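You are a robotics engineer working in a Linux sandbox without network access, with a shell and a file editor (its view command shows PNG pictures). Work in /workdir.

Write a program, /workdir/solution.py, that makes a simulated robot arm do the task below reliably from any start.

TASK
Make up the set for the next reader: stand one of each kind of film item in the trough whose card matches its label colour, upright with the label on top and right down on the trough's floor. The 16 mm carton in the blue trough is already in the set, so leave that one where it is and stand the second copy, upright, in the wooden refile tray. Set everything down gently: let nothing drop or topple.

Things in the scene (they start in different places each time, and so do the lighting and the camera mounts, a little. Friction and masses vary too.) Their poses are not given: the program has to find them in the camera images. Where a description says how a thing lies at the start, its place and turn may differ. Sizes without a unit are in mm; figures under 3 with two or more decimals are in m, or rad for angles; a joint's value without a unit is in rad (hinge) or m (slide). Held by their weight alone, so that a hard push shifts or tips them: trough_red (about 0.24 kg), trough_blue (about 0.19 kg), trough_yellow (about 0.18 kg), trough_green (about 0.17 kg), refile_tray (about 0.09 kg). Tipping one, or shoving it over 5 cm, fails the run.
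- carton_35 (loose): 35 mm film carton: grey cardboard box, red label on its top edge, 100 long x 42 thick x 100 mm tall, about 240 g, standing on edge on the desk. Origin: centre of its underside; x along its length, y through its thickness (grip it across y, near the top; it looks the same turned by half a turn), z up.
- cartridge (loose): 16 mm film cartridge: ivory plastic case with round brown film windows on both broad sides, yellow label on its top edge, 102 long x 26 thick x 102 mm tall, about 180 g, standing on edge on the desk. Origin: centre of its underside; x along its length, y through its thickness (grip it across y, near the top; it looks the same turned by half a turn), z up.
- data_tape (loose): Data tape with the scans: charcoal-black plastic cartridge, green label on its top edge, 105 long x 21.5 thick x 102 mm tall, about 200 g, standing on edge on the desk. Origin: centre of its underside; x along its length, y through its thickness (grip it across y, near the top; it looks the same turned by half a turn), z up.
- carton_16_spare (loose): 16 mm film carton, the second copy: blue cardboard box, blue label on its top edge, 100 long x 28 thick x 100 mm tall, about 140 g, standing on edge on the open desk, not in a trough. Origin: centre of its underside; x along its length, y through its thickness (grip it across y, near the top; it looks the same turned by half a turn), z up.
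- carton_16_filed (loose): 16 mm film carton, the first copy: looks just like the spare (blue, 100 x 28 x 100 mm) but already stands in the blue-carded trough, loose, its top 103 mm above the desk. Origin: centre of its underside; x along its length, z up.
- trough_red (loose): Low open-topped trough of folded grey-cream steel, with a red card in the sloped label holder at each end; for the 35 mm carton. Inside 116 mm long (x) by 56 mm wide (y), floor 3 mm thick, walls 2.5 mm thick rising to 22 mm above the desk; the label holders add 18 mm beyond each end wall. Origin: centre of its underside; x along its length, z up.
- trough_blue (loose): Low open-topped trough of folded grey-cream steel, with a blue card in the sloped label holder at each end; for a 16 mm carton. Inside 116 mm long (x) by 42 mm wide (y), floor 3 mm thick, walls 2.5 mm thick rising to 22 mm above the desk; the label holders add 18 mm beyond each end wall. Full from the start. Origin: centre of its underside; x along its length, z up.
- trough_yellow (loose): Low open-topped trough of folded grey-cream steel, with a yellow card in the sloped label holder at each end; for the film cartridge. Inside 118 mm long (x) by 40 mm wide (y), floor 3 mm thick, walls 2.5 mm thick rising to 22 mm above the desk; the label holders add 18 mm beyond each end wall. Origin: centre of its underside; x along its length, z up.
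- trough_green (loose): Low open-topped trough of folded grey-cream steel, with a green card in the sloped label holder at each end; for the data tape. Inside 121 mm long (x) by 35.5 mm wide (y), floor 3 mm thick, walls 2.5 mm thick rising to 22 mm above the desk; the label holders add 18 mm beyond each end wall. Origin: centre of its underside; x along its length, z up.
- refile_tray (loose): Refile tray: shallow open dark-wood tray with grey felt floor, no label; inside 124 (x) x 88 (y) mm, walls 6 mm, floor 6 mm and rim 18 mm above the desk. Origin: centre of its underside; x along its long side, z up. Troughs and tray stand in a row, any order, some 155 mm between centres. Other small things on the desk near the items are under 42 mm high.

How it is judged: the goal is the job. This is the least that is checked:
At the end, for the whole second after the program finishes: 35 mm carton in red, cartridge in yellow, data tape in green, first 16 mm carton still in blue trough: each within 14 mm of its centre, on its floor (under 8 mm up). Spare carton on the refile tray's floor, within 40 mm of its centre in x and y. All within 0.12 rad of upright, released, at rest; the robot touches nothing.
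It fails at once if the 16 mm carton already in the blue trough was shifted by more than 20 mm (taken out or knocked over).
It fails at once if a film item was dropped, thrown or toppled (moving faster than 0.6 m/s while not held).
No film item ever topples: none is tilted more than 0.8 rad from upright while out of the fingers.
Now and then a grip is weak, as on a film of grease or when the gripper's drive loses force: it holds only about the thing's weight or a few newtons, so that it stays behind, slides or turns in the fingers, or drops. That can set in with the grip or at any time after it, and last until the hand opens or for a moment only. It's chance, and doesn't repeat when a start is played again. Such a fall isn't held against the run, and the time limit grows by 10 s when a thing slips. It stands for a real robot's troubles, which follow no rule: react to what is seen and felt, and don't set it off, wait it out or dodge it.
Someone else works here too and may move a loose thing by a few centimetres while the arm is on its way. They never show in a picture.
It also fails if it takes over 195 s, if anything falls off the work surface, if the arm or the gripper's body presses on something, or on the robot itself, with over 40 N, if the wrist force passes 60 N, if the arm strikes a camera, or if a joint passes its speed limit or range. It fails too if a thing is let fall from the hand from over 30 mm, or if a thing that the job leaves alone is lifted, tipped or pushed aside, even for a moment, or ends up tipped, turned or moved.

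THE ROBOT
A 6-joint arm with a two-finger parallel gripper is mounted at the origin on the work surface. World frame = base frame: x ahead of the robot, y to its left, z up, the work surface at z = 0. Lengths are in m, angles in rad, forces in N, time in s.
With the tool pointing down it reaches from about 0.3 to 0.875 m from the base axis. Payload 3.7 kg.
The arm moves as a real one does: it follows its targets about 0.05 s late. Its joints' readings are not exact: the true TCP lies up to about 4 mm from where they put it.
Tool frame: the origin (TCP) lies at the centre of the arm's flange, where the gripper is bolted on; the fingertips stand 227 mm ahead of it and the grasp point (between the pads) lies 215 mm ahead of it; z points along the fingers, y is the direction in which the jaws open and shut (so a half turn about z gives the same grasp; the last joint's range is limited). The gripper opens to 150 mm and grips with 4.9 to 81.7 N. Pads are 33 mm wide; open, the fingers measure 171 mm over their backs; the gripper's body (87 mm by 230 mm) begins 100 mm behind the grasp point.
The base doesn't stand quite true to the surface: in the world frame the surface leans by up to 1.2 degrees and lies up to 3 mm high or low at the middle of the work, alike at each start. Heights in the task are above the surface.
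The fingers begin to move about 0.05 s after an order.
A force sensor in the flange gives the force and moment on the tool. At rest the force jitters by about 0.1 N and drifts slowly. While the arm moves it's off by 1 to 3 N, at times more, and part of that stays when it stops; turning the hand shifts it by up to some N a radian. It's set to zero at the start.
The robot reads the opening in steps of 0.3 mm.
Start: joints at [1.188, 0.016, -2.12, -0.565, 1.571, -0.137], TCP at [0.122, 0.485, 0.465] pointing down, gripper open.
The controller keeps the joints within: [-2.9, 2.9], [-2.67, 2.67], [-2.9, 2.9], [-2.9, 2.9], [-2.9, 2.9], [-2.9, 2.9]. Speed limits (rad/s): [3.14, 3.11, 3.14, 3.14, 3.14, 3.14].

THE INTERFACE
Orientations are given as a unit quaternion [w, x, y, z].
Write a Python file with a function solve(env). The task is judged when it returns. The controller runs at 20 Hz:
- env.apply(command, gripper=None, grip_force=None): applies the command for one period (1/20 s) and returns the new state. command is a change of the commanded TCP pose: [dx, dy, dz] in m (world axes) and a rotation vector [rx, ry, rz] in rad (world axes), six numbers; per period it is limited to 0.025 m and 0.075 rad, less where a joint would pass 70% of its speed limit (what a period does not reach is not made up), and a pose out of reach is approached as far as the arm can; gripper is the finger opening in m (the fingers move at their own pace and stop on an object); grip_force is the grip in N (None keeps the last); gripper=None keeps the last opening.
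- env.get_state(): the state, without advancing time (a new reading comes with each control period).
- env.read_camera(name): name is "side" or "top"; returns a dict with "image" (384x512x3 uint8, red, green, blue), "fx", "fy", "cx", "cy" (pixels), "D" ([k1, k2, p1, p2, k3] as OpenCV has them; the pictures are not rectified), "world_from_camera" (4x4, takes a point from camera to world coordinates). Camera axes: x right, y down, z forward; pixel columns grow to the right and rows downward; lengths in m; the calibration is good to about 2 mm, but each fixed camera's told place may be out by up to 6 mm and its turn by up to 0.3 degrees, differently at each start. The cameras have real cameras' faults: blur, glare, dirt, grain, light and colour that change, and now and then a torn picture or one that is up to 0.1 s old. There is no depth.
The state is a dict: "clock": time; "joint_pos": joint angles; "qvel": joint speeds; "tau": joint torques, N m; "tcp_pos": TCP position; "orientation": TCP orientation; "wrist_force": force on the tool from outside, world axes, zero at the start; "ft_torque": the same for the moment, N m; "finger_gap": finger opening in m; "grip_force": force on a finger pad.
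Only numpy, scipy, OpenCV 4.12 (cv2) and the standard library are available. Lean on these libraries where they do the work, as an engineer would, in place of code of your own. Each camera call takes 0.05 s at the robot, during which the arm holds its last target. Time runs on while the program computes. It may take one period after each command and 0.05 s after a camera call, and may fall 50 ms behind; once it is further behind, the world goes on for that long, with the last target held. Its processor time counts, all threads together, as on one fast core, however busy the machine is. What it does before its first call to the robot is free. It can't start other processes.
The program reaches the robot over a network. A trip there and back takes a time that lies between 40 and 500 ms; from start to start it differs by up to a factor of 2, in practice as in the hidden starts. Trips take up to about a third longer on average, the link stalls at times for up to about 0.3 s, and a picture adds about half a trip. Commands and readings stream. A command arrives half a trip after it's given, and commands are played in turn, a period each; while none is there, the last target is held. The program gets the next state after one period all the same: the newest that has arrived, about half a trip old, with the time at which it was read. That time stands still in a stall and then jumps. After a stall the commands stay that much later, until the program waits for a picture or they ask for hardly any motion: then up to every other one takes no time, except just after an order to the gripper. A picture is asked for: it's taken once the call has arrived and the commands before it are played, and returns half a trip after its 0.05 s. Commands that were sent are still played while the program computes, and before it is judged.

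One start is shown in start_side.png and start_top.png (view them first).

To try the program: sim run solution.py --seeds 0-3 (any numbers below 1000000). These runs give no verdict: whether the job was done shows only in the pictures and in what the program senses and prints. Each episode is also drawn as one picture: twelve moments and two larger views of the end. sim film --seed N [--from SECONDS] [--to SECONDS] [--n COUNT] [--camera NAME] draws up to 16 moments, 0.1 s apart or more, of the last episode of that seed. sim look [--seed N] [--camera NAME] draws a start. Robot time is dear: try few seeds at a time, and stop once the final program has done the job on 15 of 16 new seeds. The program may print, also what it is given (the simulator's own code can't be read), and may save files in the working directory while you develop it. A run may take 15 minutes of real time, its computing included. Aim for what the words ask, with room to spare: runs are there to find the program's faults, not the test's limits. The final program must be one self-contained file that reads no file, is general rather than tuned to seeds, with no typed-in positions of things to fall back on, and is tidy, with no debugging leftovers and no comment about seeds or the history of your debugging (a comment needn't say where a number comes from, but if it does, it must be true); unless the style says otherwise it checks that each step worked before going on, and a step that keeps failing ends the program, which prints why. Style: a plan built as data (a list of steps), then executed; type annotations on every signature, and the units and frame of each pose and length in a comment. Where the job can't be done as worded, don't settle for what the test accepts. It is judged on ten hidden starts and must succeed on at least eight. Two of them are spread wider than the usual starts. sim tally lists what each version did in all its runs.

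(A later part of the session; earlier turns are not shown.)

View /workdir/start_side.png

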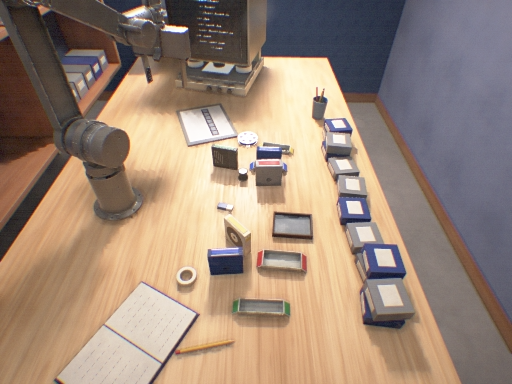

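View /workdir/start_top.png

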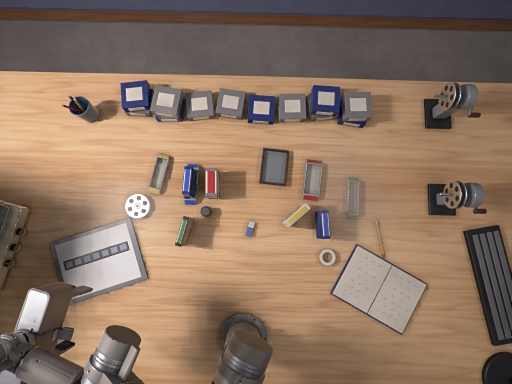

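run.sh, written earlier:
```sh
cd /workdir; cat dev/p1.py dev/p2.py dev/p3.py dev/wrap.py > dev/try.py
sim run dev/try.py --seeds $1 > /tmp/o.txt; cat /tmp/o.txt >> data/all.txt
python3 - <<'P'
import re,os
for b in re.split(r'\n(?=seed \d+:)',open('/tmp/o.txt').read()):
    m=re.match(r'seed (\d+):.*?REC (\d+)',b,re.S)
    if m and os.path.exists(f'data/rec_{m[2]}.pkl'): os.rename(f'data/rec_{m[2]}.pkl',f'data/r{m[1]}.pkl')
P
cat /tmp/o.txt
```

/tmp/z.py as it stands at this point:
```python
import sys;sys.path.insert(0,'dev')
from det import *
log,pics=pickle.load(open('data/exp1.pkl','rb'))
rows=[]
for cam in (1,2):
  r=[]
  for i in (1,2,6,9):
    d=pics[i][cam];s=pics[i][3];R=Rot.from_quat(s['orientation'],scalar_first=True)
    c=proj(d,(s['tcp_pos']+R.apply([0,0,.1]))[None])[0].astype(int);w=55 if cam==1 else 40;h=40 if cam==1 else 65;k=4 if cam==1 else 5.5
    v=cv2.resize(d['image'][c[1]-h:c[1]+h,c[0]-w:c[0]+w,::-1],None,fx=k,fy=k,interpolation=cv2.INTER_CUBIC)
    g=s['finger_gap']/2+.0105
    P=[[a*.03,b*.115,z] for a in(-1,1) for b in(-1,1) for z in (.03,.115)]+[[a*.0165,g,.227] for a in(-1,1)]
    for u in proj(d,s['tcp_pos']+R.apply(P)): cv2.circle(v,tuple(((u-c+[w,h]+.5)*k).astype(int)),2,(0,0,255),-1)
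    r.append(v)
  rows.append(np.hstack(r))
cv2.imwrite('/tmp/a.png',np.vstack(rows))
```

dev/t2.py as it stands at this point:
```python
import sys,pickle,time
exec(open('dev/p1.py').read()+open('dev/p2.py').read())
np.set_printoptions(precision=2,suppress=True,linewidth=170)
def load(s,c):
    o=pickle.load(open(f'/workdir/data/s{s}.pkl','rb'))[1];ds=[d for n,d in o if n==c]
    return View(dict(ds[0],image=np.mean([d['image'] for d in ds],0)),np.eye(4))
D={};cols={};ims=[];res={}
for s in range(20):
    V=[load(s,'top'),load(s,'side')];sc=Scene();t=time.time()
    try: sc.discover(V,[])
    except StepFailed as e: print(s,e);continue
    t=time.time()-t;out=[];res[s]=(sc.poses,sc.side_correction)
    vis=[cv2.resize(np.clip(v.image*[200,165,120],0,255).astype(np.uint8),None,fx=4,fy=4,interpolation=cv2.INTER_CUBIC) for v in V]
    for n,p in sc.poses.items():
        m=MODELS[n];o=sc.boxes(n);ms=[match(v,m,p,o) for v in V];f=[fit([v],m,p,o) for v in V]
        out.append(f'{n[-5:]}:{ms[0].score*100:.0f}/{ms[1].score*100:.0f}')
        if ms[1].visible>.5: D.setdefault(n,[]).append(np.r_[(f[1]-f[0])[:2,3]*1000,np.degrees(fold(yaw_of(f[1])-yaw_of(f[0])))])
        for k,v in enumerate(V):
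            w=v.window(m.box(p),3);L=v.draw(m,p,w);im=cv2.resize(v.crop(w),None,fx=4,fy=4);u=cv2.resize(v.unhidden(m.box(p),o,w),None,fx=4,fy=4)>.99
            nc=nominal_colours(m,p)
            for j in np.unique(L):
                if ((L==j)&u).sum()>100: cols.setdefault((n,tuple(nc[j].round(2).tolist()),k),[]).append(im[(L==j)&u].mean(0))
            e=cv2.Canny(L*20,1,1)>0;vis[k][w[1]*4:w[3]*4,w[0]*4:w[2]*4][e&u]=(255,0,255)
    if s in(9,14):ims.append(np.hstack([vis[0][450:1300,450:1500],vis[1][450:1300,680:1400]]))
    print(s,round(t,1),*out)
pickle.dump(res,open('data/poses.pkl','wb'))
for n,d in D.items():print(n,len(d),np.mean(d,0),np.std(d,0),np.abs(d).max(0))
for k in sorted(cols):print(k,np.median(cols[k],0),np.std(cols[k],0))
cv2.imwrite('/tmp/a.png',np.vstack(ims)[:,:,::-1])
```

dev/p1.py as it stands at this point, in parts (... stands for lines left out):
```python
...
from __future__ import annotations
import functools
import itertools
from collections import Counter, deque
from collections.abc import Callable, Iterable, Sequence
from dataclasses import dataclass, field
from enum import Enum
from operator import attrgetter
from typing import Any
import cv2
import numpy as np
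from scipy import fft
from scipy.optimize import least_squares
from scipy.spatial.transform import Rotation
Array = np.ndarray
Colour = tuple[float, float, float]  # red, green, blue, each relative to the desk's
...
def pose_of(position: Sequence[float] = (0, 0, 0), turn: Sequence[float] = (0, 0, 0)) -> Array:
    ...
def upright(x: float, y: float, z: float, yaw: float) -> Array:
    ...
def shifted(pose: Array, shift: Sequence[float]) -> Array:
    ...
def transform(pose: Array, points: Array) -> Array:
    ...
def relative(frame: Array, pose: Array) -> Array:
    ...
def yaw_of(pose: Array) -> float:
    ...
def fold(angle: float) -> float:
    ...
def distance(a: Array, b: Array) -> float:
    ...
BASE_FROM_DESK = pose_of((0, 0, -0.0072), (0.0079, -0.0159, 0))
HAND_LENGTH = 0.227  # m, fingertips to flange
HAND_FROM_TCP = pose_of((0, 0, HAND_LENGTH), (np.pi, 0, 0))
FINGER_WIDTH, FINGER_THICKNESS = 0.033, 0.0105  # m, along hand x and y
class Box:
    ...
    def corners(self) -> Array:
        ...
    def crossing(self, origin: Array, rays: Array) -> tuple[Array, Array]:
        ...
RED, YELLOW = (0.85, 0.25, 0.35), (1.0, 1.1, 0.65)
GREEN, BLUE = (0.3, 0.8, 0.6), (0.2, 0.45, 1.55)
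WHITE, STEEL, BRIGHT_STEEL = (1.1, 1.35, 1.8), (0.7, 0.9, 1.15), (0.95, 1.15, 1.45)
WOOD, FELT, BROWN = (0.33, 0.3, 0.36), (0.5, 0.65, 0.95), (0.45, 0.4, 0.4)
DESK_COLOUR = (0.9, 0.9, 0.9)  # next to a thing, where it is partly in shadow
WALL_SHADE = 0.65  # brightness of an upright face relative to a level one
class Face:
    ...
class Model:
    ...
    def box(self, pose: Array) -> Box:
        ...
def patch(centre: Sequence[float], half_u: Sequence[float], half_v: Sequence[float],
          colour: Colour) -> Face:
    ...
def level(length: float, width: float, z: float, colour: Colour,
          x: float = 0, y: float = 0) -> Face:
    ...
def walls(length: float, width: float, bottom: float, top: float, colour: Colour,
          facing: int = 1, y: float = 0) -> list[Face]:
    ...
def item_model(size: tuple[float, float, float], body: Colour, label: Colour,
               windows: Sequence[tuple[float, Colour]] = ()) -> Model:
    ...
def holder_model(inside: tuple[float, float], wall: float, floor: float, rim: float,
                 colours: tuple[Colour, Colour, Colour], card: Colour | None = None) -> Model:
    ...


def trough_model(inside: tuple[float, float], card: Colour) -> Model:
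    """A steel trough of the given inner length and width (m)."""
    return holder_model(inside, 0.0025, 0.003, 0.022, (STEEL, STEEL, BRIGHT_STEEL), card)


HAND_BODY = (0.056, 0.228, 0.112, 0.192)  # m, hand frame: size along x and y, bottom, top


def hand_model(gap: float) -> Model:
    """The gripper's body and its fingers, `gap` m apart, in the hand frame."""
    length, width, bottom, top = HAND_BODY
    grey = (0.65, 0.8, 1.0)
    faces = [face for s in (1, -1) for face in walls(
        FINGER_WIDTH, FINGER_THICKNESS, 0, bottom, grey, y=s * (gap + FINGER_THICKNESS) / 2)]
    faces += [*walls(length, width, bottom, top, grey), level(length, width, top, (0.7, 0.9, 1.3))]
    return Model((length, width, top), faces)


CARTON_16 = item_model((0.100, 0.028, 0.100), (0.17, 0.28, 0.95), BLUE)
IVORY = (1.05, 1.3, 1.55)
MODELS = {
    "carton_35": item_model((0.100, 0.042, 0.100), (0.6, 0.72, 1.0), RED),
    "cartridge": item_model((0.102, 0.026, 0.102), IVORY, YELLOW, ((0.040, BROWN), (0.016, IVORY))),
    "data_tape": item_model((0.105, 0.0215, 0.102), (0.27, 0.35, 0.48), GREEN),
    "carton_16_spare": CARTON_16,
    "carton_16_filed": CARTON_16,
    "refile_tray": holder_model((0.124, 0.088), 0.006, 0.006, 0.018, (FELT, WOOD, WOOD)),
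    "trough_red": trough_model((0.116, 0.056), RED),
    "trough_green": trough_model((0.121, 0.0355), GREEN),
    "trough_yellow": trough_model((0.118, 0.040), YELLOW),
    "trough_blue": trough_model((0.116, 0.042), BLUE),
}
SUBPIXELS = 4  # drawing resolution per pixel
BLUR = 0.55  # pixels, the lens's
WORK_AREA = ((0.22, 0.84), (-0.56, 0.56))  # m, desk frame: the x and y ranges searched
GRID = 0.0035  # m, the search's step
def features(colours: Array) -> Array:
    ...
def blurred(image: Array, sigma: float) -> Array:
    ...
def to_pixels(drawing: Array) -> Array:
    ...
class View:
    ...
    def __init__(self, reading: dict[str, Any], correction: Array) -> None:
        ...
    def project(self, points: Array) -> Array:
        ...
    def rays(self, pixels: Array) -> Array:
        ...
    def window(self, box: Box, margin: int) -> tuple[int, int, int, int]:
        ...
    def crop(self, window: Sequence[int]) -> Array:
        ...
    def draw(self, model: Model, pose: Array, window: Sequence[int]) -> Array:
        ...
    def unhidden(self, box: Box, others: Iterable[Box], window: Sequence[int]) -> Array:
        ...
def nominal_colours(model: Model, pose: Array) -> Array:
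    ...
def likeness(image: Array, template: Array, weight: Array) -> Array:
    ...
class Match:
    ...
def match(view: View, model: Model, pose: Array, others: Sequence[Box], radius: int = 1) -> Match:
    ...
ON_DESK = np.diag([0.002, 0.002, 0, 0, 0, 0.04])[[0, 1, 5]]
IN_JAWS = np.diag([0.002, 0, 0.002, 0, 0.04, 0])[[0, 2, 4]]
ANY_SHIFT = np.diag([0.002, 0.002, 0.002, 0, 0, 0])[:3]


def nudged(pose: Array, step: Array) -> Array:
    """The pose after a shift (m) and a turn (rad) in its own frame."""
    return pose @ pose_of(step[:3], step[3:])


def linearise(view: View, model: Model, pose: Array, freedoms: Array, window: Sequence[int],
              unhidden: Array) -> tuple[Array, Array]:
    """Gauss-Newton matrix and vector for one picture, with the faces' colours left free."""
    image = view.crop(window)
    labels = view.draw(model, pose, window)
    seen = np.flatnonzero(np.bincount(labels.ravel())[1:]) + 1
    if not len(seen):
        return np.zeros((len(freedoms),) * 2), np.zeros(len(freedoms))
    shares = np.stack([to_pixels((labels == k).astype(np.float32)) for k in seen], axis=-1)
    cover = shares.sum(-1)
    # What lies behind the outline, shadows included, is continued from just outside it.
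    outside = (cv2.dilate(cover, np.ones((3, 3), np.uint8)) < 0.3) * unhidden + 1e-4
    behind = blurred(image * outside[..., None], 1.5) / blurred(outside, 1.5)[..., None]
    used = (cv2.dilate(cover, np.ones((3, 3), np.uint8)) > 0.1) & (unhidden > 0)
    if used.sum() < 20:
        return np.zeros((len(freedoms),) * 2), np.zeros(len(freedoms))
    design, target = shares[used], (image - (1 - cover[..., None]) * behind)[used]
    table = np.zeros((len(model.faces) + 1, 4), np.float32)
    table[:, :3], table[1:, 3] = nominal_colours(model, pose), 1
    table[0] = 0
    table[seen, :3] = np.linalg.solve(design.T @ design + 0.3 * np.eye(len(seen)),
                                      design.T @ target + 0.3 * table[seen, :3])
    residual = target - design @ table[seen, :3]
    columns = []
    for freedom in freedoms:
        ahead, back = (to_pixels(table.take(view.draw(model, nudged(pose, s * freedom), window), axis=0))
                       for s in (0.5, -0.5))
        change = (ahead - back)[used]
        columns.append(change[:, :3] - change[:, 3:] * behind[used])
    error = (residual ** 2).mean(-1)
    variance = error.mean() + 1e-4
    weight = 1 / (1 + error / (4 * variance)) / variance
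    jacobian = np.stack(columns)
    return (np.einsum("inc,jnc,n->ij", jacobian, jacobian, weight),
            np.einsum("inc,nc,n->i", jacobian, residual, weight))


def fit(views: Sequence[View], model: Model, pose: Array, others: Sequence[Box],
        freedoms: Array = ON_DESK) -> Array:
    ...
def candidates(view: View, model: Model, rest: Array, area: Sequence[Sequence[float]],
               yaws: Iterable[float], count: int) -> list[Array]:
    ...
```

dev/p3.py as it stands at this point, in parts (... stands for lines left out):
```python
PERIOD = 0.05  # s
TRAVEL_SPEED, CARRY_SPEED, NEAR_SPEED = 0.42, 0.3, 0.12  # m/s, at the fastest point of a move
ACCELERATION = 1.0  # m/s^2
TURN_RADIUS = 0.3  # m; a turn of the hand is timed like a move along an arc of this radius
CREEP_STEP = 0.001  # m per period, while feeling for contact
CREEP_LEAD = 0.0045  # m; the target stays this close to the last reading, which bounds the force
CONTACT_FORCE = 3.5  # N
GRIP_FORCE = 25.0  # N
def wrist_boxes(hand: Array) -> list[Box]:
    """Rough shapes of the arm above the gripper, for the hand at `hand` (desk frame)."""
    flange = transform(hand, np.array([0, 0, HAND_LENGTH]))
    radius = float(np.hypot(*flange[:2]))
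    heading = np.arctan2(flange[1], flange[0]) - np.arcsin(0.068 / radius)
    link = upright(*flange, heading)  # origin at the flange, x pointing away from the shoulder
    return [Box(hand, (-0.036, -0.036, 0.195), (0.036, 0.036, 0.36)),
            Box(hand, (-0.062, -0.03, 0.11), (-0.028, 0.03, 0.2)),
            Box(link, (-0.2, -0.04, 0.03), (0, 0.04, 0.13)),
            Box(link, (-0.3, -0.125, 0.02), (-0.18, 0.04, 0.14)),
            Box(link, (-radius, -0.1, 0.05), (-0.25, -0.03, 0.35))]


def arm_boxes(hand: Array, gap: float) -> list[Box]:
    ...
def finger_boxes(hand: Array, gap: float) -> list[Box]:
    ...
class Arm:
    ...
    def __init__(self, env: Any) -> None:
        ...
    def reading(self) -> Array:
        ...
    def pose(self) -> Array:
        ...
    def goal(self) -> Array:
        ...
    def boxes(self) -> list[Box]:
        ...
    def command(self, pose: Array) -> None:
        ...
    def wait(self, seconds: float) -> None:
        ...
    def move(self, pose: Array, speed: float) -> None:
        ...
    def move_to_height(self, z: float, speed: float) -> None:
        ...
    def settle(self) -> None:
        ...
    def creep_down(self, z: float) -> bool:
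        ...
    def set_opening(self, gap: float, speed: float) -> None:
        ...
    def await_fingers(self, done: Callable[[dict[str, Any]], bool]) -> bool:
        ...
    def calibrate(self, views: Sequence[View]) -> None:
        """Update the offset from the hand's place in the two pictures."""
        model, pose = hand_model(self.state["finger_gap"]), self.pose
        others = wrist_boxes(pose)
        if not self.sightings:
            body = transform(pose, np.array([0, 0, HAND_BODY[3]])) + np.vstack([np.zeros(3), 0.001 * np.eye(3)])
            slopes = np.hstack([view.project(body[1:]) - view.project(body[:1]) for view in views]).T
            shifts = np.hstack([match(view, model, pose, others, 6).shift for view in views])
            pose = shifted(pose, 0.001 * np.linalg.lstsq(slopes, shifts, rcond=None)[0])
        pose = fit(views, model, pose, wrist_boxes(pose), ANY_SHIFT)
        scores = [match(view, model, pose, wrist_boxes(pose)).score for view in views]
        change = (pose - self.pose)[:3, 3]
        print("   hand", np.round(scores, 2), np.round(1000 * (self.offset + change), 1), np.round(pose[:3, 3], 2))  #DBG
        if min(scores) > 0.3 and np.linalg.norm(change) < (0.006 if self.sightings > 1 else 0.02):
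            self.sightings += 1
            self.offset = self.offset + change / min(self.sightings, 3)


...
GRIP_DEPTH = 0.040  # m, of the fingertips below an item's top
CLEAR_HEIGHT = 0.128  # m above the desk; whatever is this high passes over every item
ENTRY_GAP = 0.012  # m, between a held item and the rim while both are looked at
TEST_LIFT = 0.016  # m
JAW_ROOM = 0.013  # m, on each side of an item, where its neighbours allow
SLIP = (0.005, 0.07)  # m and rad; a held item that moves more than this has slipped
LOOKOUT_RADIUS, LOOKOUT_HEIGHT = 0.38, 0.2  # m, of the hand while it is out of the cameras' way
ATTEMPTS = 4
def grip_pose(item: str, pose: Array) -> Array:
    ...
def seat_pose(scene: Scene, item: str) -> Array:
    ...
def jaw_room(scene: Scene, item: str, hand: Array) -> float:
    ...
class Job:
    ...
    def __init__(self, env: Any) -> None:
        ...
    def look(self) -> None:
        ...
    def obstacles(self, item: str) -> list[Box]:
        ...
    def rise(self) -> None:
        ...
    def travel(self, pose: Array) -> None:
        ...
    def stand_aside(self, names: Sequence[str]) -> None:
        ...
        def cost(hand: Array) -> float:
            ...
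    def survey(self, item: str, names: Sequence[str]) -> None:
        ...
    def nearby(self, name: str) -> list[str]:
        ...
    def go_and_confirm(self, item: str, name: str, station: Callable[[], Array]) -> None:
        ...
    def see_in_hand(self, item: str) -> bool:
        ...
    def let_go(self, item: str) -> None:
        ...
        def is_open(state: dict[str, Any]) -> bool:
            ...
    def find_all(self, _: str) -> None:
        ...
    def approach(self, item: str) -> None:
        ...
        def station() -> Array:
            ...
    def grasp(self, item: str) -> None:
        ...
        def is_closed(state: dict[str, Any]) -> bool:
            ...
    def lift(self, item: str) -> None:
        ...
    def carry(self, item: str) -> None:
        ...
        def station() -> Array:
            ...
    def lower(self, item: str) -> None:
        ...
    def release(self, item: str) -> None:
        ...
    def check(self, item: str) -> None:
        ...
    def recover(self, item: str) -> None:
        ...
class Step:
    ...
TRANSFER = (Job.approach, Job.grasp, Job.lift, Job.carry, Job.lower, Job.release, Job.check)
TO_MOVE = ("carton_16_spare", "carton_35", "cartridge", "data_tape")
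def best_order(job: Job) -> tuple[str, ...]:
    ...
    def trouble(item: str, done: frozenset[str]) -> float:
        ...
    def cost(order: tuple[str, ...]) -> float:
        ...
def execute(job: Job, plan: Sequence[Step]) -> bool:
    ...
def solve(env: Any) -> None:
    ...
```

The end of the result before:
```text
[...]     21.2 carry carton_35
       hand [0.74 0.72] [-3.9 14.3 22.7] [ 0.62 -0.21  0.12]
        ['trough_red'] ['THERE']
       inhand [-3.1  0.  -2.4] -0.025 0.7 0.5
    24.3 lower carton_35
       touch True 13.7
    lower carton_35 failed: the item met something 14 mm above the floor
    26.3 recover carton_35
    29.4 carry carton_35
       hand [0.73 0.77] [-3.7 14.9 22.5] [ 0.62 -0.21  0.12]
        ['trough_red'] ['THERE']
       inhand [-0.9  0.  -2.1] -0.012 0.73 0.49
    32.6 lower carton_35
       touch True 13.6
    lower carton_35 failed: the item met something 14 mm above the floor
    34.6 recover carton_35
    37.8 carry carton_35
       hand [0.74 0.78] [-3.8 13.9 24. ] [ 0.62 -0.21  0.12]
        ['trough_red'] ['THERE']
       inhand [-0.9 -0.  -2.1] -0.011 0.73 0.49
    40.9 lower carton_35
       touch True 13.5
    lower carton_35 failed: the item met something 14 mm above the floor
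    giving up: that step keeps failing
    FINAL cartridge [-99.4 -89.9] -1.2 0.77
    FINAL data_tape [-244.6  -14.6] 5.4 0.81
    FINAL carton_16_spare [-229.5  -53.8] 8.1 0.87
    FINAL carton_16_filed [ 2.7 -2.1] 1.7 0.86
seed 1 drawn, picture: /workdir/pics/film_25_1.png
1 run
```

```bash
cd /workdir; cat > dev/lib.py <<'E'
import sys,pickle,time
exec(open('/workdir/dev/p1.py').read()+open('/workdir/dev/p2.py').read()+open('/workdir/dev/p3.py').read())
np.set_printoptions(precision=2,suppress=True,linewidth=170)
class FE:
    def __init__(s,st): s.st=st
    def get_state(s): return s.st
def overlay(v,items,w,k=4):
    im=cv2.resize(np.clip(v.crop(w)*[200,165,120],0,255).astype(np.uint8),None,fx=4,fy=4,interpolation=cv2.INTER_CUBIC)
    for m,p,o in items:
        L=v.draw(m,p,w);u=cv2.resize(v.unhidden(m.box(p),o,w),None,fx=4,fy=4)>.99
        im[(cv2.Canny(L*20,1,1)>0)&u]=(255,0,255)
    return im[:,:,::-1]
def looks(seed):
    log,pics=pickle.load(open(f'/workdir/data/r{seed}.pkl','rb'))
    return [([View(a[1],pose_of()),View(b[1],b[4])],b[2],b[3],b[5],b[6],b[7]) for a,b in zip(pics[::2],pics[1::2])]
E
cat > /tmp/h.py <<'E'
exec(open('dev/lib.py').read())
log,pics=pickle.load(open('data/exp1.pkl','rb'))
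corr=pickle.load(open('data/poses.pkl','rb'))[1][1]
D=[([View(p[1],pose_of()),View(p[2],corr)],p[3]) for p in pics[1:]]+[l[:2] for l in looks(1)[1:5]]
def ev(dims,show=False):
    global HAND_BODY
    HAND_BODY=dims;sc=[];off=[];ims=[]
    for V,st in D:
        p0=Arm(FE(st)).pose;m=hand_model(st['finger_gap']);p=p0
        for i in range(2):p=fit(V,m,p,wrist_boxes(p),ANY_SHIFT)
        sc.append([match(v,m,p,wrist_boxes(p)).score for v in V]);off.append((p-p0)[:3,3]*1000)
        c=[v.project(transform(p,np.array([[0,0,.13]])))[0].astype(int) for v in V]
        ims.append(np.vstack([overlay(v,[(m,p,wrist_boxes(p))],(k[0]-55,k[1]-50,k[0]+55,k[1]+50)) for v,k in zip(V,c)]))
    print(np.array(dims)*1000,np.mean(sc,0),np.mean(off,0),np.std(off,0))
    if show: print(np.array(off));cv2.imwrite('/tmp/a.png',np.hstack([ims[i] for i in (1,5,9,11)]))
for top in (.205,.212,.219):
  for w in (.216,.222,.228): ev((.054,w,.115,top))
ev((.054,.222,.115,.212),True)
E
python3 /tmp/h.py
```

View /tmp/a.png

```text
[ 54. 216. 115. 205.] [0.73 0.53] [-4.08  6.32 12.71] [1.14 1.8  2.69]
[ 54. 222. 115. 205.] [0.75 0.53] [-4.26  7.4  14.03] [0.89 1.78 3.48]
[ 54. 228. 115. 205.] [0.73 0.54] [-4.54  8.25 15.2 ] [0.98 2.68 4.81]
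[ 54. 216. 115. 212.] [0.74 0.49] [-3.63  6.38  6.67] [1.08 2.16 2.49]
[ 54. 222. 115. 212.] [0.75 0.51] [-4.    7.41  8.07] [0.65 1.83 1.65]
[ 54. 228. 115. 212.] [0.74 0.52] [-4.2   7.69  9.67] [0.77 2.79 2.75]
[ 54. 216. 115. 219.] [0.74 0.45] [-3.37  6.02  1.35] [1.14 2.68 3.38]
[ 54. 222. 115. 219.] [0.75 0.46] [-3.7   6.98  2.36] [0.65 1.84 1.81]
[ 54. 228. 115. 219.] [0.74 0.47] [-3.83  7.47  3.31] [0.75 2.71 2.03]
[ 54. 222. 115. 212.] [0.75 0.51] [-4.    7.41  8.07] [0.65 1.83 1.65]
[[-3.56  3.74  9.55]
 [-3.95  8.3   7.52]
 [-4.05  8.25  8.57]
 [-4.08  8.37  8.5 ]
 [-3.47  7.76  6.61]
 [-3.85  4.7   8.78]
 [-4.06  6.37  8.74]
 [-4.82  6.75  9.99]
 [-4.32  5.85  9.93]
 [-2.43  7.2   5.96]
 [-4.04  9.76  8.96]
 [-4.1  10.19  3.95]
 [-5.31  9.14  7.86]]
```

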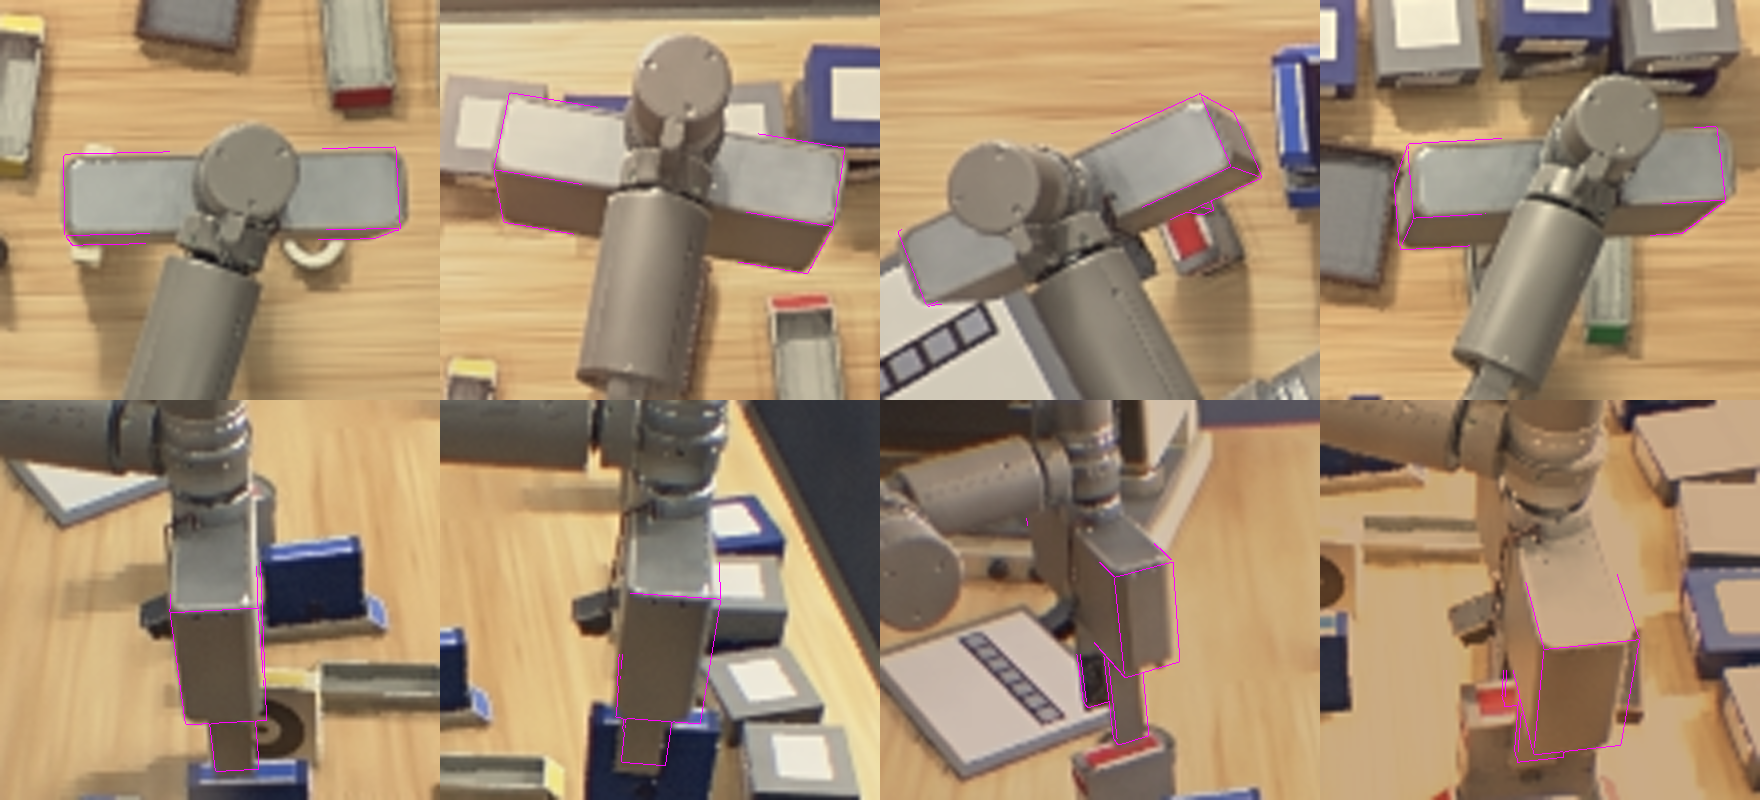

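```bash
cd /workdir; cat > /tmp/h.py <<'E'
src=open('dev/lib.py').read()
exec(src)
p1=open('dev/p1.py').read();a=p1.index('def linearise');b=p1.index('    columns = []')
exec(p1[a:b].replace('def linearise','def resid')+"    return np.sqrt((residual**2).mean(-1)+.001).sum()+np.sqrt(((image-behind)**2).mean(-1)+.001)[(~used)&(unhidden>0)].sum()\n")
log,pics=pickle.load(open('data/exp1.pkl','rb'))
corr=pickle.load(open('data/poses.pkl','rb'))[1][1]
D=[([View(p[1],pose_of()),View(p[2],corr)],p[3]) for p in pics[1:]]+[l[:2] for l in looks(1)[1:6]]
def hm(gap,d):
    L,W,bot,top,cut,bev,drop=d;grey=(.65,.8,1.)
    def ring(inset,z):
        x,y=L/2-inset,W/2-inset
        return np.array([(x,y-cut,z),(x-cut,y,z),(cut-x,y,z),(-x,y-cut,z),(-x,cut-y,z),(cut-x,-y,z),(x-cut,-y,z),(x,cut-y,z)])
    faces=[f for s in(1,-1) for f in walls(FINGER_WIDTH,FINGER_THICKNESS,0,bot,grey,y=s*(gap+FINGER_THICKNESS)/2)]
    lo,hi=ring(0,bot),ring(0,top)
    for k in range(8):
        n=np.cross(lo[k]-lo[k-1],(0,0,1));faces.append(Face(np.array([lo[k-1],lo[k],hi[k],hi[k-1]]),n/np.linalg.norm(n),grey))
    faces+=[Face(hi,np.array([0,0,1.]),grey),Face(ring(bev,top+drop),np.array([0,0,1.]),(.7,.9,1.3))]
    return Model((L,W,top),faces)
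d=np.array([.056,.228,.124,.216,.006,.003,.002])
P0=[Arm(FE(st)).pose for V,st in D];P=[shifted(p,(-.004,.007,.001)) for p in P0]
for it in range(5):
    for i,(V,st) in enumerate(D): P[i]=fit(V,hm(st['finger_gap'],d),P[i],wrist_boxes(P[i]),ANY_SHIFT)
    off=np.array([(p-q)[:3,3]*1000 for p,q in zip(P,P0)]);print(d*1000,off.mean(0),off.std(0))
    W=[[(v.window(hm(.07,d).box(p),6)) for v in V] for (V,st),p in zip(D,P)]
    M=[[v.unhidden(hm(.07,d).box(p),wrist_boxes(p),w) for v,w in zip(V,ws)] for (V,st),p,ws in zip(D,P,W)]
    def cost(d,dz): return sum(resid(v,hm(st['finger_gap'],d),shifted(p,(0,0,dz)),ANY_SHIFT,w,m) for (V,st),p,ws,ms in zip(D,P,W,M) for v,w,m in zip(V,ws,ms))
    for k in range(8):
        e=np.eye(7)[k] if k<7 else np.array([0,0,1,1,0,0,0.]);st_=np.array([-3,-1.5,-.7,0,.7,1.5,3])*.001
        c=[cost(d+e*s,-s if k==7 else 0) for s in st_];s=st_[np.argmin(c)];d=d+e*s
        if k==7:P=[shifted(p,(0,0,-s)) for p in P]
print(d*1000);print(np.c_[off,[p[:3,3] for p in P]])
ims=[]
for (V,st),p in zip(D,P):
    c=[v.project(transform(p,np.array([[0,0,.13]])))[0].astype(int) for v in V];m=hm(st['finger_gap'],d)
    ims.append(np.vstack([overlay(v,[(m,p,wrist_boxes(p))],(k[0]-55,k[1]-50,k[0]+55,k[1]+50)) for v,k in zip(V,c)]))
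cv2.imwrite('/tmp/a.png',np.hstack([ims[i] for i in (1,5,9,11)]))
E
OMP_NUM_THREADS=1 python3 /tmp/h.py
```

View /tmp/a.png

```text
[ 56. 228. 124. 216.   6.   3.   2.] [-4.49  7.23  5.54] [0.83 1.18 1.89]
[ 53.  226.5 118.  213.    6.    4.5   0.5] [-5.01  6.96  9.  ] [0.77 0.97 1.59]
[ 52.3 226.5 115.  210.    6.    3.8   0.5] [-5.21  6.94 11.99] [0.78 0.96 1.59]
[ 52.3 226.5 112.  207.    6.    3.8   0.5] [-5.21  6.96 15.01] [0.77 0.95 1.56]
[ 51.6 226.5 109.  204.    6.    3.1   1.2] [-5.33  6.92 18.06] [0.76 0.92 1.56]
[ 51.6 226.5 106.  201.    6.    3.1   1.2]
[[-4.7   5.66 19.3   0.43  0.13  0.18]
 [-5.24  7.37 18.38  0.43 -0.07  0.15]
 [-5.68  7.47 19.98  0.43 -0.07  0.08]
 [-5.69  7.47 20.01  0.43 -0.07  0.08]
 [-5.05  6.67 17.68  0.43 -0.07  0.21]
 [-5.44  5.9  17.78  0.67 -0.06  0.21]
 [-5.69  6.95 18.23  0.67 -0.06  0.12]
 [-5.82  7.2  18.62  0.67 -0.06  0.09]
 [-5.54  6.43 17.94  0.67 -0.06  0.17]
 [-3.75  5.87 14.68  0.41  0.32  0.15]
 [-3.91  5.56 20.18  0.41  0.32  0.1 ]
 [-6.77  8.65 15.84  0.61 -0.21  0.13]
 [-5.43  7.33 17.92  0.34 -0.14  0.22]
 [-5.85  8.31 16.25  0.62 -0.21  0.11]]
```

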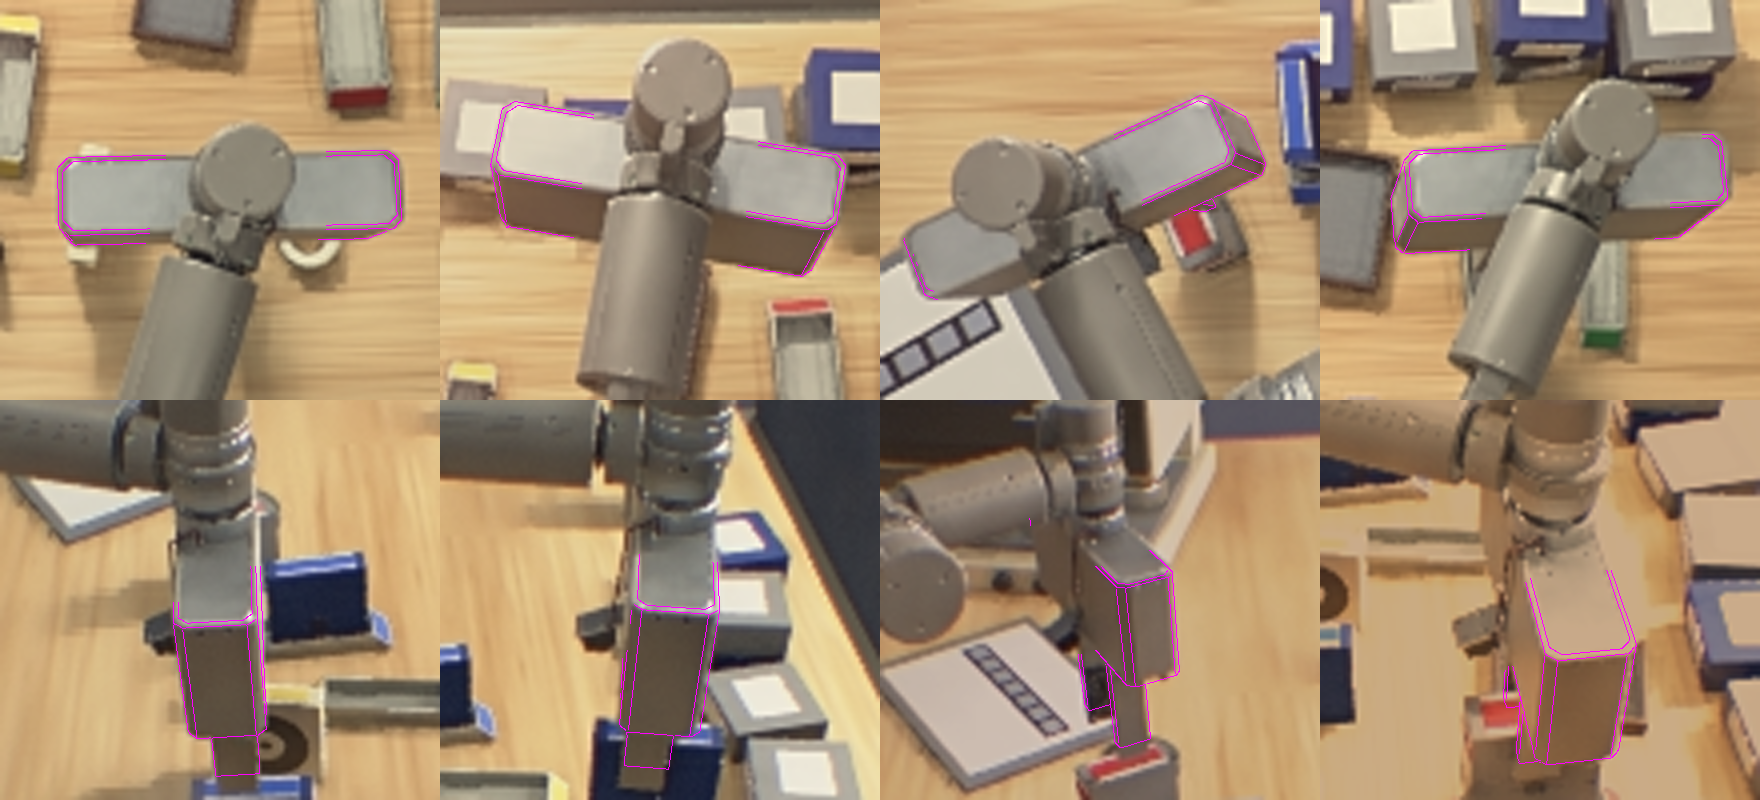

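```bash
cd /workdir; python3 - <<'E'
s=open('dev/p1.py').read()
a=s.index('HAND_BODY =');b=s.index('CARTON_16 =')
s=s[:a]+'''HAND_BODY = (0.052, 0.2265, 0.126, 0.222)  # m, hand frame: size along x and y, bottom, top


def hand_model(gap: float) -> Model:
    """The gripper's body and its fingers, `gap` m apart, in the hand frame."""
    length, width, bottom, top = HAND_BODY
    grey, lid, up = (0.65, 0.8, 1.0), (0.7, 0.9, 1.3), np.array([0, 0, 1.0])
    cut, bevel = 0.006, 0.0035  # m, off the body's corners and round its lid

    def ring(inset: float, z: float) -> Array:
        x, y = length / 2 - inset, width / 2 - inset
        half = np.array([(x, y - cut), (x - cut, y), (cut - x, y), (-x, y - cut)])
        return np.c_[np.vstack([half, -half]), np.full(8, z)]

    faces = [face for s in (1, -1) for face in walls(
        FINGER_WIDTH, FINGER_THICKNESS, 0, bottom, grey, y=s * (gap + FINGER_THICKNESS) / 2)]
    low = ring(0, bottom)
    for a, b in zip(np.roll(low, 1, axis=0), low):
        faces.append(patch((a + b + (top - bottom) * up) / 2, (b - a) / 2, (top - bottom) / 2 * up, grey))
    faces += [Face(ring(0, top), up, grey), Face(ring(bevel, top + 0.001), up, lid)]
    return Model((length, width, top), faces)


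'''+s[b:]
open('dev/p1.py','w').write(s)
s=open('dev/p3.py').read()
s=s.replace("(-0.036, -0.036, 0.195)","(-0.036, -0.036, 0.22)")
s=s.replace('''        if min(scores) > 0.3 and np.linalg.norm(change) <''','''        change[2] = 0  # the joints give the height better than the pictures do
        if min(scores) > 0.3 and np.linalg.norm(change) <''')
open('dev/p3.py','w').write(s)
E
bash dev/run.sh 1-3
```

```text
seed 1: ran (80.59 s, 5.03 s of it while the program computed)
  peaks (forces smoothed over 0.04 s; joint_speed as a share of its limit): {'wrist_N': 22.01, 'joint_speed': 0.34}
  printed:
    REC 221151360280
    0.0 find_all 
    0.6 approach carton_35
       hand [0.74 0.5 ] [-3.8  4.5  2.3] [0.41 0.32 0.13]
        ['carton_35'] ['THERE']
    5.3 grasp carton_35
    8.5 lift carton_35
       inhand [-1.2 -0.  -0.7] -0.021 0.65 0.66
    9.6 carry carton_35
       hand [0.83 0.71] [-6.6  8.8 -1.1] [ 0.62 -0.22  0.11]
        ['trough_red'] ['THERE']
       inhand [-2.8  0.   4. ] 0.005 0.69 0.54
    15.5 lower carton_35
       touch True -1.0
    18.4 release carton_35
    19.8 check carton_35
    20.5 approach data_tape
       hand [0.75 0.7 ] [-5.7  8.7  1.2] [ 0.37 -0.32  0.13]
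        ['data_tape'] ['THERE']
    22.6 grasp data_tape
    25.6 lift data_tape
       inhand [-0.8  0.   7.2] -0.008 0.75 0.32
    lift data_tape failed: the item slid in the fingers
    29.7 recover data_tape
    data_tape found 6 mm from where it was
    31.5 approach data_tape
       hand [0.76 0.69] [-5.7  8.7  1. ] [ 0.37 -0.31  0.13]
        ['data_tape'] ['THERE']
    33.4 grasp data_tape
    36.5 lift data_tape
       inhand [-0.9  0.   2.3] -0.016 0.74 0.34
    37.5 carry data_tape
       hand [0.77 0.7 ] [-6.4  8.1 -1.5] [ 0.62 -0.32  0.11]
        ['trough_green', 'carton_35'] ['THERE', 'THERE']
       inhand [-2.7  0.  -0.3] -0.017 0.48 0.4
    41.4 lower data_tape
       touch True 3.7
    44.1 release data_tape
    45.4 check data_tape
    48.2 approach carton_16_spare
       hand [0.84 0.35] [-5.6  7.7  0.3] [ 0.44 -0.08  0.13]
        ['carton_16_spare'] ['THERE']
    49.9 grasp carton_16_spare
    53.0 lift carton_16_spare
       inhand [0.  0.  0.9] -0.0 0.75 0.57
    54.1 carry carton_16_spare
       hand [0.77 0.59] [-6.1  7.1 -0.2] [ 0.67 -0.07  0.1 ]
        ['refile_tray'] ['THERE']
       inhand [-0.   0.  -0.8] 0.009 0.69 0.61
    57.8 lower carton_16_spare
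       touch True -0.6
    60.3 release carton_16_spare
    61.6 check carton_16_spare
    62.3 approach cartridge
       hand [0.77 0.37] [-5.6  7.5  0.7] [0.45 0.03 0.13]
        ['cartridge'] ['THERE']
    64.3 grasp cartridge
    67.3 lift cartridge
       inhand [-0.9  0.   0.6] -0.019 0.67 0.65
    68.4 carry cartridge
       hand [0.89 0.51] [-5.9  5.3  1.4] [0.56 0.11 0.11]
        ['trough_yellow'] ['THERE']
       inhand [-1.6 -0.  -1.8] -0.028 0.57 0.72
    71.6 lower cartridge
       touch True -0.2
    74.8 release cartridge
    76.2 check cartridge
    the set is made up
    FINAL carton_35 [-2.   0.6] -0.6 0.86
    FINAL cartridge [1.2 0.1] 0.1 0.72
    FINAL data_tape [-1.1  2.1] -0.4 0.74
    FINAL carton_16_spare [-1.2 -2.9] -0.5 0.8
    FINAL carton_16_filed [ 2.6 -2.1] 1.5 0.86
seed 2: ran (98.65 s, 6.11 s of it while the program computed)
  peaks (forces smoothed over 0.04 s; joint_speed as a share of its limit): {'wrist_N': 28.88, 'joint_speed': 0.36}; upsets: ['carton_35 was moved 19 mm at 12.9 s']
  printed:
    REC 221151195382
    0.0 find_all 
    0.5 approach cartridge
       hand [0.54 0.79] [ 3.8 -3.3  3.5] [0.56 0.2  0.13]
        ['cartridge'] ['THERE']
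    6.0 grasp cartridge
    8.8 lift cartridge
       inhand [-0.1  0.   2.8] -0.0 0.65 0.69
    9.6 carry cartridge
       hand [0.61 0.76] [ 3.7  0.4 -0.3] [ 0.55 -0.06  0.11]
        ['trough_yellow'] ['THERE']
       inhand [0.3 0.  1.7] 0.016 0.67 0.6
    13.4 lower cartridge
       touch True -0.7
    15.8 release cartridge
    17.2 check cartridge
    17.8 approach data_tape
       hand [0.57 0.7 ] [2.3 0.7 1.2] [ 0.42 -0.32  0.13]
        ['data_tape'] ['THERE']
    19.7 grasp data_tape
    22.5 lift data_tape
       inhand [-0.5 -0.   6.5] -0.004 0.65 0.37
    lift data_tape failed: the item slid in the fingers
    26.2 recover data_tape
    data_tape found 5 mm from where it was
    27.8 approach data_tape
       hand [0.57 0.7 ] [2.4 0.7 1.2] [ 0.42 -0.32  0.13]
        ['data_tape'] ['THERE']
    29.5 grasp data_tape
    32.5 lift data_tape
       inhand [-0.9  0.   6.1] -0.008 0.65 0.37
    lift data_tape failed: the item slid in the fingers
    36.1 recover data_tape
    37.8 approach data_tape
       hand [0.56 0.7 ] [2.3 0.6 1.2] [ 0.42 -0.32  0.13]
        ['data_tape'] ['THERE']
    39.5 grasp data_tape
    42.4 lift data_tape
       inhand [-1.  -0.   5.8] -0.01 0.65 0.37
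    lift data_tape failed: the item slid in the fingers
    46.5 recover data_tape
    48.1 approach data_tape
       hand [0.56 0.69] [2.3 0.7 1.4] [ 0.42 -0.32  0.13]
        ['data_tape'] ['THERE']
    49.7 grasp data_tape
    52.5 lift data_tape
       inhand [-1.4  0.   4.2] -0.009 0.64 0.38
    53.4 carry data_tape
       hand [0.48 0.79] [ 2.8 -0.2  0.6] [ 0.55 -0.42  0.11]
        ['trough_green'] ['THERE']
       inhand [ 0.9 -0.   4.9] 0.015 0.73 0.27
    56.6 lower data_tape
       touch True -0.4
    59.1 release data_tape
    60.4 check data_tape
    62.9 approach carton_35
       hand [0.6  0.72] [3.3 1.  2.5] [ 0.43 -0.19  0.13]
        ['carton_35'] ['GONE']
       hand [0.6  0.69] [3.3 0.8 3.2] [ 0.43 -0.19  0.13]
        ['carton_35'] ['GONE']
    carton_35 found 20 mm from where it was
       hand [0.6  0.73] [3.1 1.  2.7] [ 0.45 -0.2   0.13]
        ['carton_35'] ['THERE']
    68.7 grasp carton_35
    71.7 lift carton_35
       inhand [1.5 0.  2.8] 0.018 0.68 0.58
    72.6 carry carton_35
       hand [0.53 0.71] [ 3.6 -1.5  2.3] [0.68 0.09 0.11]
        ['trough_red'] ['THERE']
       inhand [0.4 0.  0.3] 0.015 0.61 0.66
    77.2 lower carton_35
       touch True -0.5
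    79.8 release carton_35
    81.2 check carton_35
    81.7 approach carton_16_spare
       hand [0.57 0.61] [ 6.3 -0.6  1.7] [0.37 0.24 0.13]
        ['carton_16_spare'] ['THERE']
    83.8 grasp carton_16_spare
    86.7 lift carton_16_spare
       inhand [-0.4  0.   2. ] -0.004 0.68 0.69
    87.6 carry carton_16_spare
       hand [0.46 0.51] [ 4.4 -4.4  3.7] [0.6  0.31 0.11]
        ['refile_tray'] ['THERE']
       inhand [0.4 0.  2. ] 0.006 0.65 0.73
    91.2 lower carton_16_spare
       touch True -0.4
    93.3 release carton_16_spare
    94.6 check carton_16_spare
    the set is made up
    FINAL carton_35 [-1.8  2. ] -0.9 0.85
    FINAL cartridge [-0.1  0.9] -0.7 0.75
    FINAL data_tape [-0.1  1.1] 0.2 0.76
    FINAL carton_16_spare [1.  0.2] 0.1 0.81
    FINAL carton_16_filed [2.7 3. ] 2.2 0.84
seed 3: ran (70.12 s, 4.97 s of it while the program computed)
  peaks (forces smoothed over 0.04 s; joint_speed as a share of its limit): {'wrist_N': 25.21, 'joint_speed': 0.36}; upsets: ['carton_35 was moved 25 mm at 5.4 s']
  printed:
    REC 221151217804
    0.0 find_all 
    0.6 approach data_tape
       hand [0.62 0.74] [-0.1 -1.4  1. ] [0.41 0.12 0.13]
        ['data_tape'] ['THERE']
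    5.9 grasp data_tape
    9.1 lift data_tape
       inhand [-0.7  0.  -0.5] -0.015 0.68 0.72
    10.1 carry data_tape
       hand [0.57 0.57] [-0.  -4.1  1. ] [ 0.69 -0.11  0.11]
        ['trough_green'] ['THERE']
       inhand [-2.3  0.  -3. ] -0.02 0.66 0.65
    14.7 lower data_tape
       touch True -0.8
    17.5 release data_tape
    18.9 check data_tape
    19.6 approach carton_35
       hand [0.57 0.81] [-1.4 -3.   1.1] [ 0.51 -0.14  0.13]
        ['carton_35'] ['GONE']
       hand [0.57 0.81] [-1.1 -2.5  0.5] [ 0.51 -0.14  0.13]
        ['carton_35'] ['GONE']
    carton_35 found 25 mm from where it was
       hand [0.62 0.83] [-1.1 -2.  -0.1] [ 0.5  -0.12  0.13]
        ['carton_35'] ['THERE']
    25.6 grasp carton_35
    28.6 lift carton_35
       inhand [-0.9 -0.  -2. ] -0.013 0.63 0.55
    29.6 carry carton_35
       hand [0.61 0.76] [-1.1 -5.4  2.6] [0.58 0.11 0.11]
        ['trough_red'] ['THERE']
       inhand [ 0.   0.  -2.1] -0.007 0.52 0.69
    33.4 lower carton_35
       touch True -0.2
    36.2 release carton_35
    37.5 check carton_35
    38.2 approach cartridge
       hand [0.38 0.75] [-0.3 -5.2  2.6] [0.51 0.21 0.13]
        ['cartridge'] ['THERE']
    39.8 grasp cartridge
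    42.8 lift cartridge
       inhand [ 1.2  0.  -0.6] 0.009 0.6 0.67
    43.9 carry cartridge
       hand [0.63 0.74] [-0.4 -3.8  0.6] [0.53 0.03 0.11]
        ['trough_yellow', 'carton_35'] ['THERE', 'THERE']
       inhand [-0.5  0.  -0.6] 0.006 0.53 0.68
    47.2 lower cartridge
       touch True -0.6
    50.1 release cartridge
    51.4 check cartridge
    52.1 approach carton_16_spare
       hand [0.53 0.74] [-2.9 -1.3 -0.7] [ 0.38 -0.25  0.13]
        ['carton_16_spare'] ['THERE']
    54.1 grasp carton_16_spare
    57.2 lift carton_16_spare
       inhand [-0.1  0.   1.2] 0.005 0.75 0.47
    58.2 carry carton_16_spare
       hand [0.65 0.73] [-1.1 -4.5 -1.2] [ 0.62 -0.34  0.1 ]
        ['refile_tray'] ['THERE']
       inhand [ 0.3  0.  -0.6] 0.002 0.65 0.31
    62.0 lower carton_16_spare
       touch True -0.5
    64.4 release carton_16_spare
    65.7 check carton_16_spare
    the set is made up
    FINAL carton_35 [2. 0.] -0.1 0.79
    FINAL cartridge [1.3 1.3] 1.1 0.69
    FINAL data_tape [-0.1 -0.8] 0.2 0.75
    FINAL carton_16_spare [ 0.1 -1.6] 0.2 0.81
    FINAL carton_16_filed [-1.5  1.4] -0.9 0.77
seed 1 drawn, picture: /workdir/pics/film_28_1.png
seed 2 drawn, picture: /workdir/pics/film_28_2.png
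seed 3 drawn, picture: /workdir/pics/film_28_3.png
3 run
```

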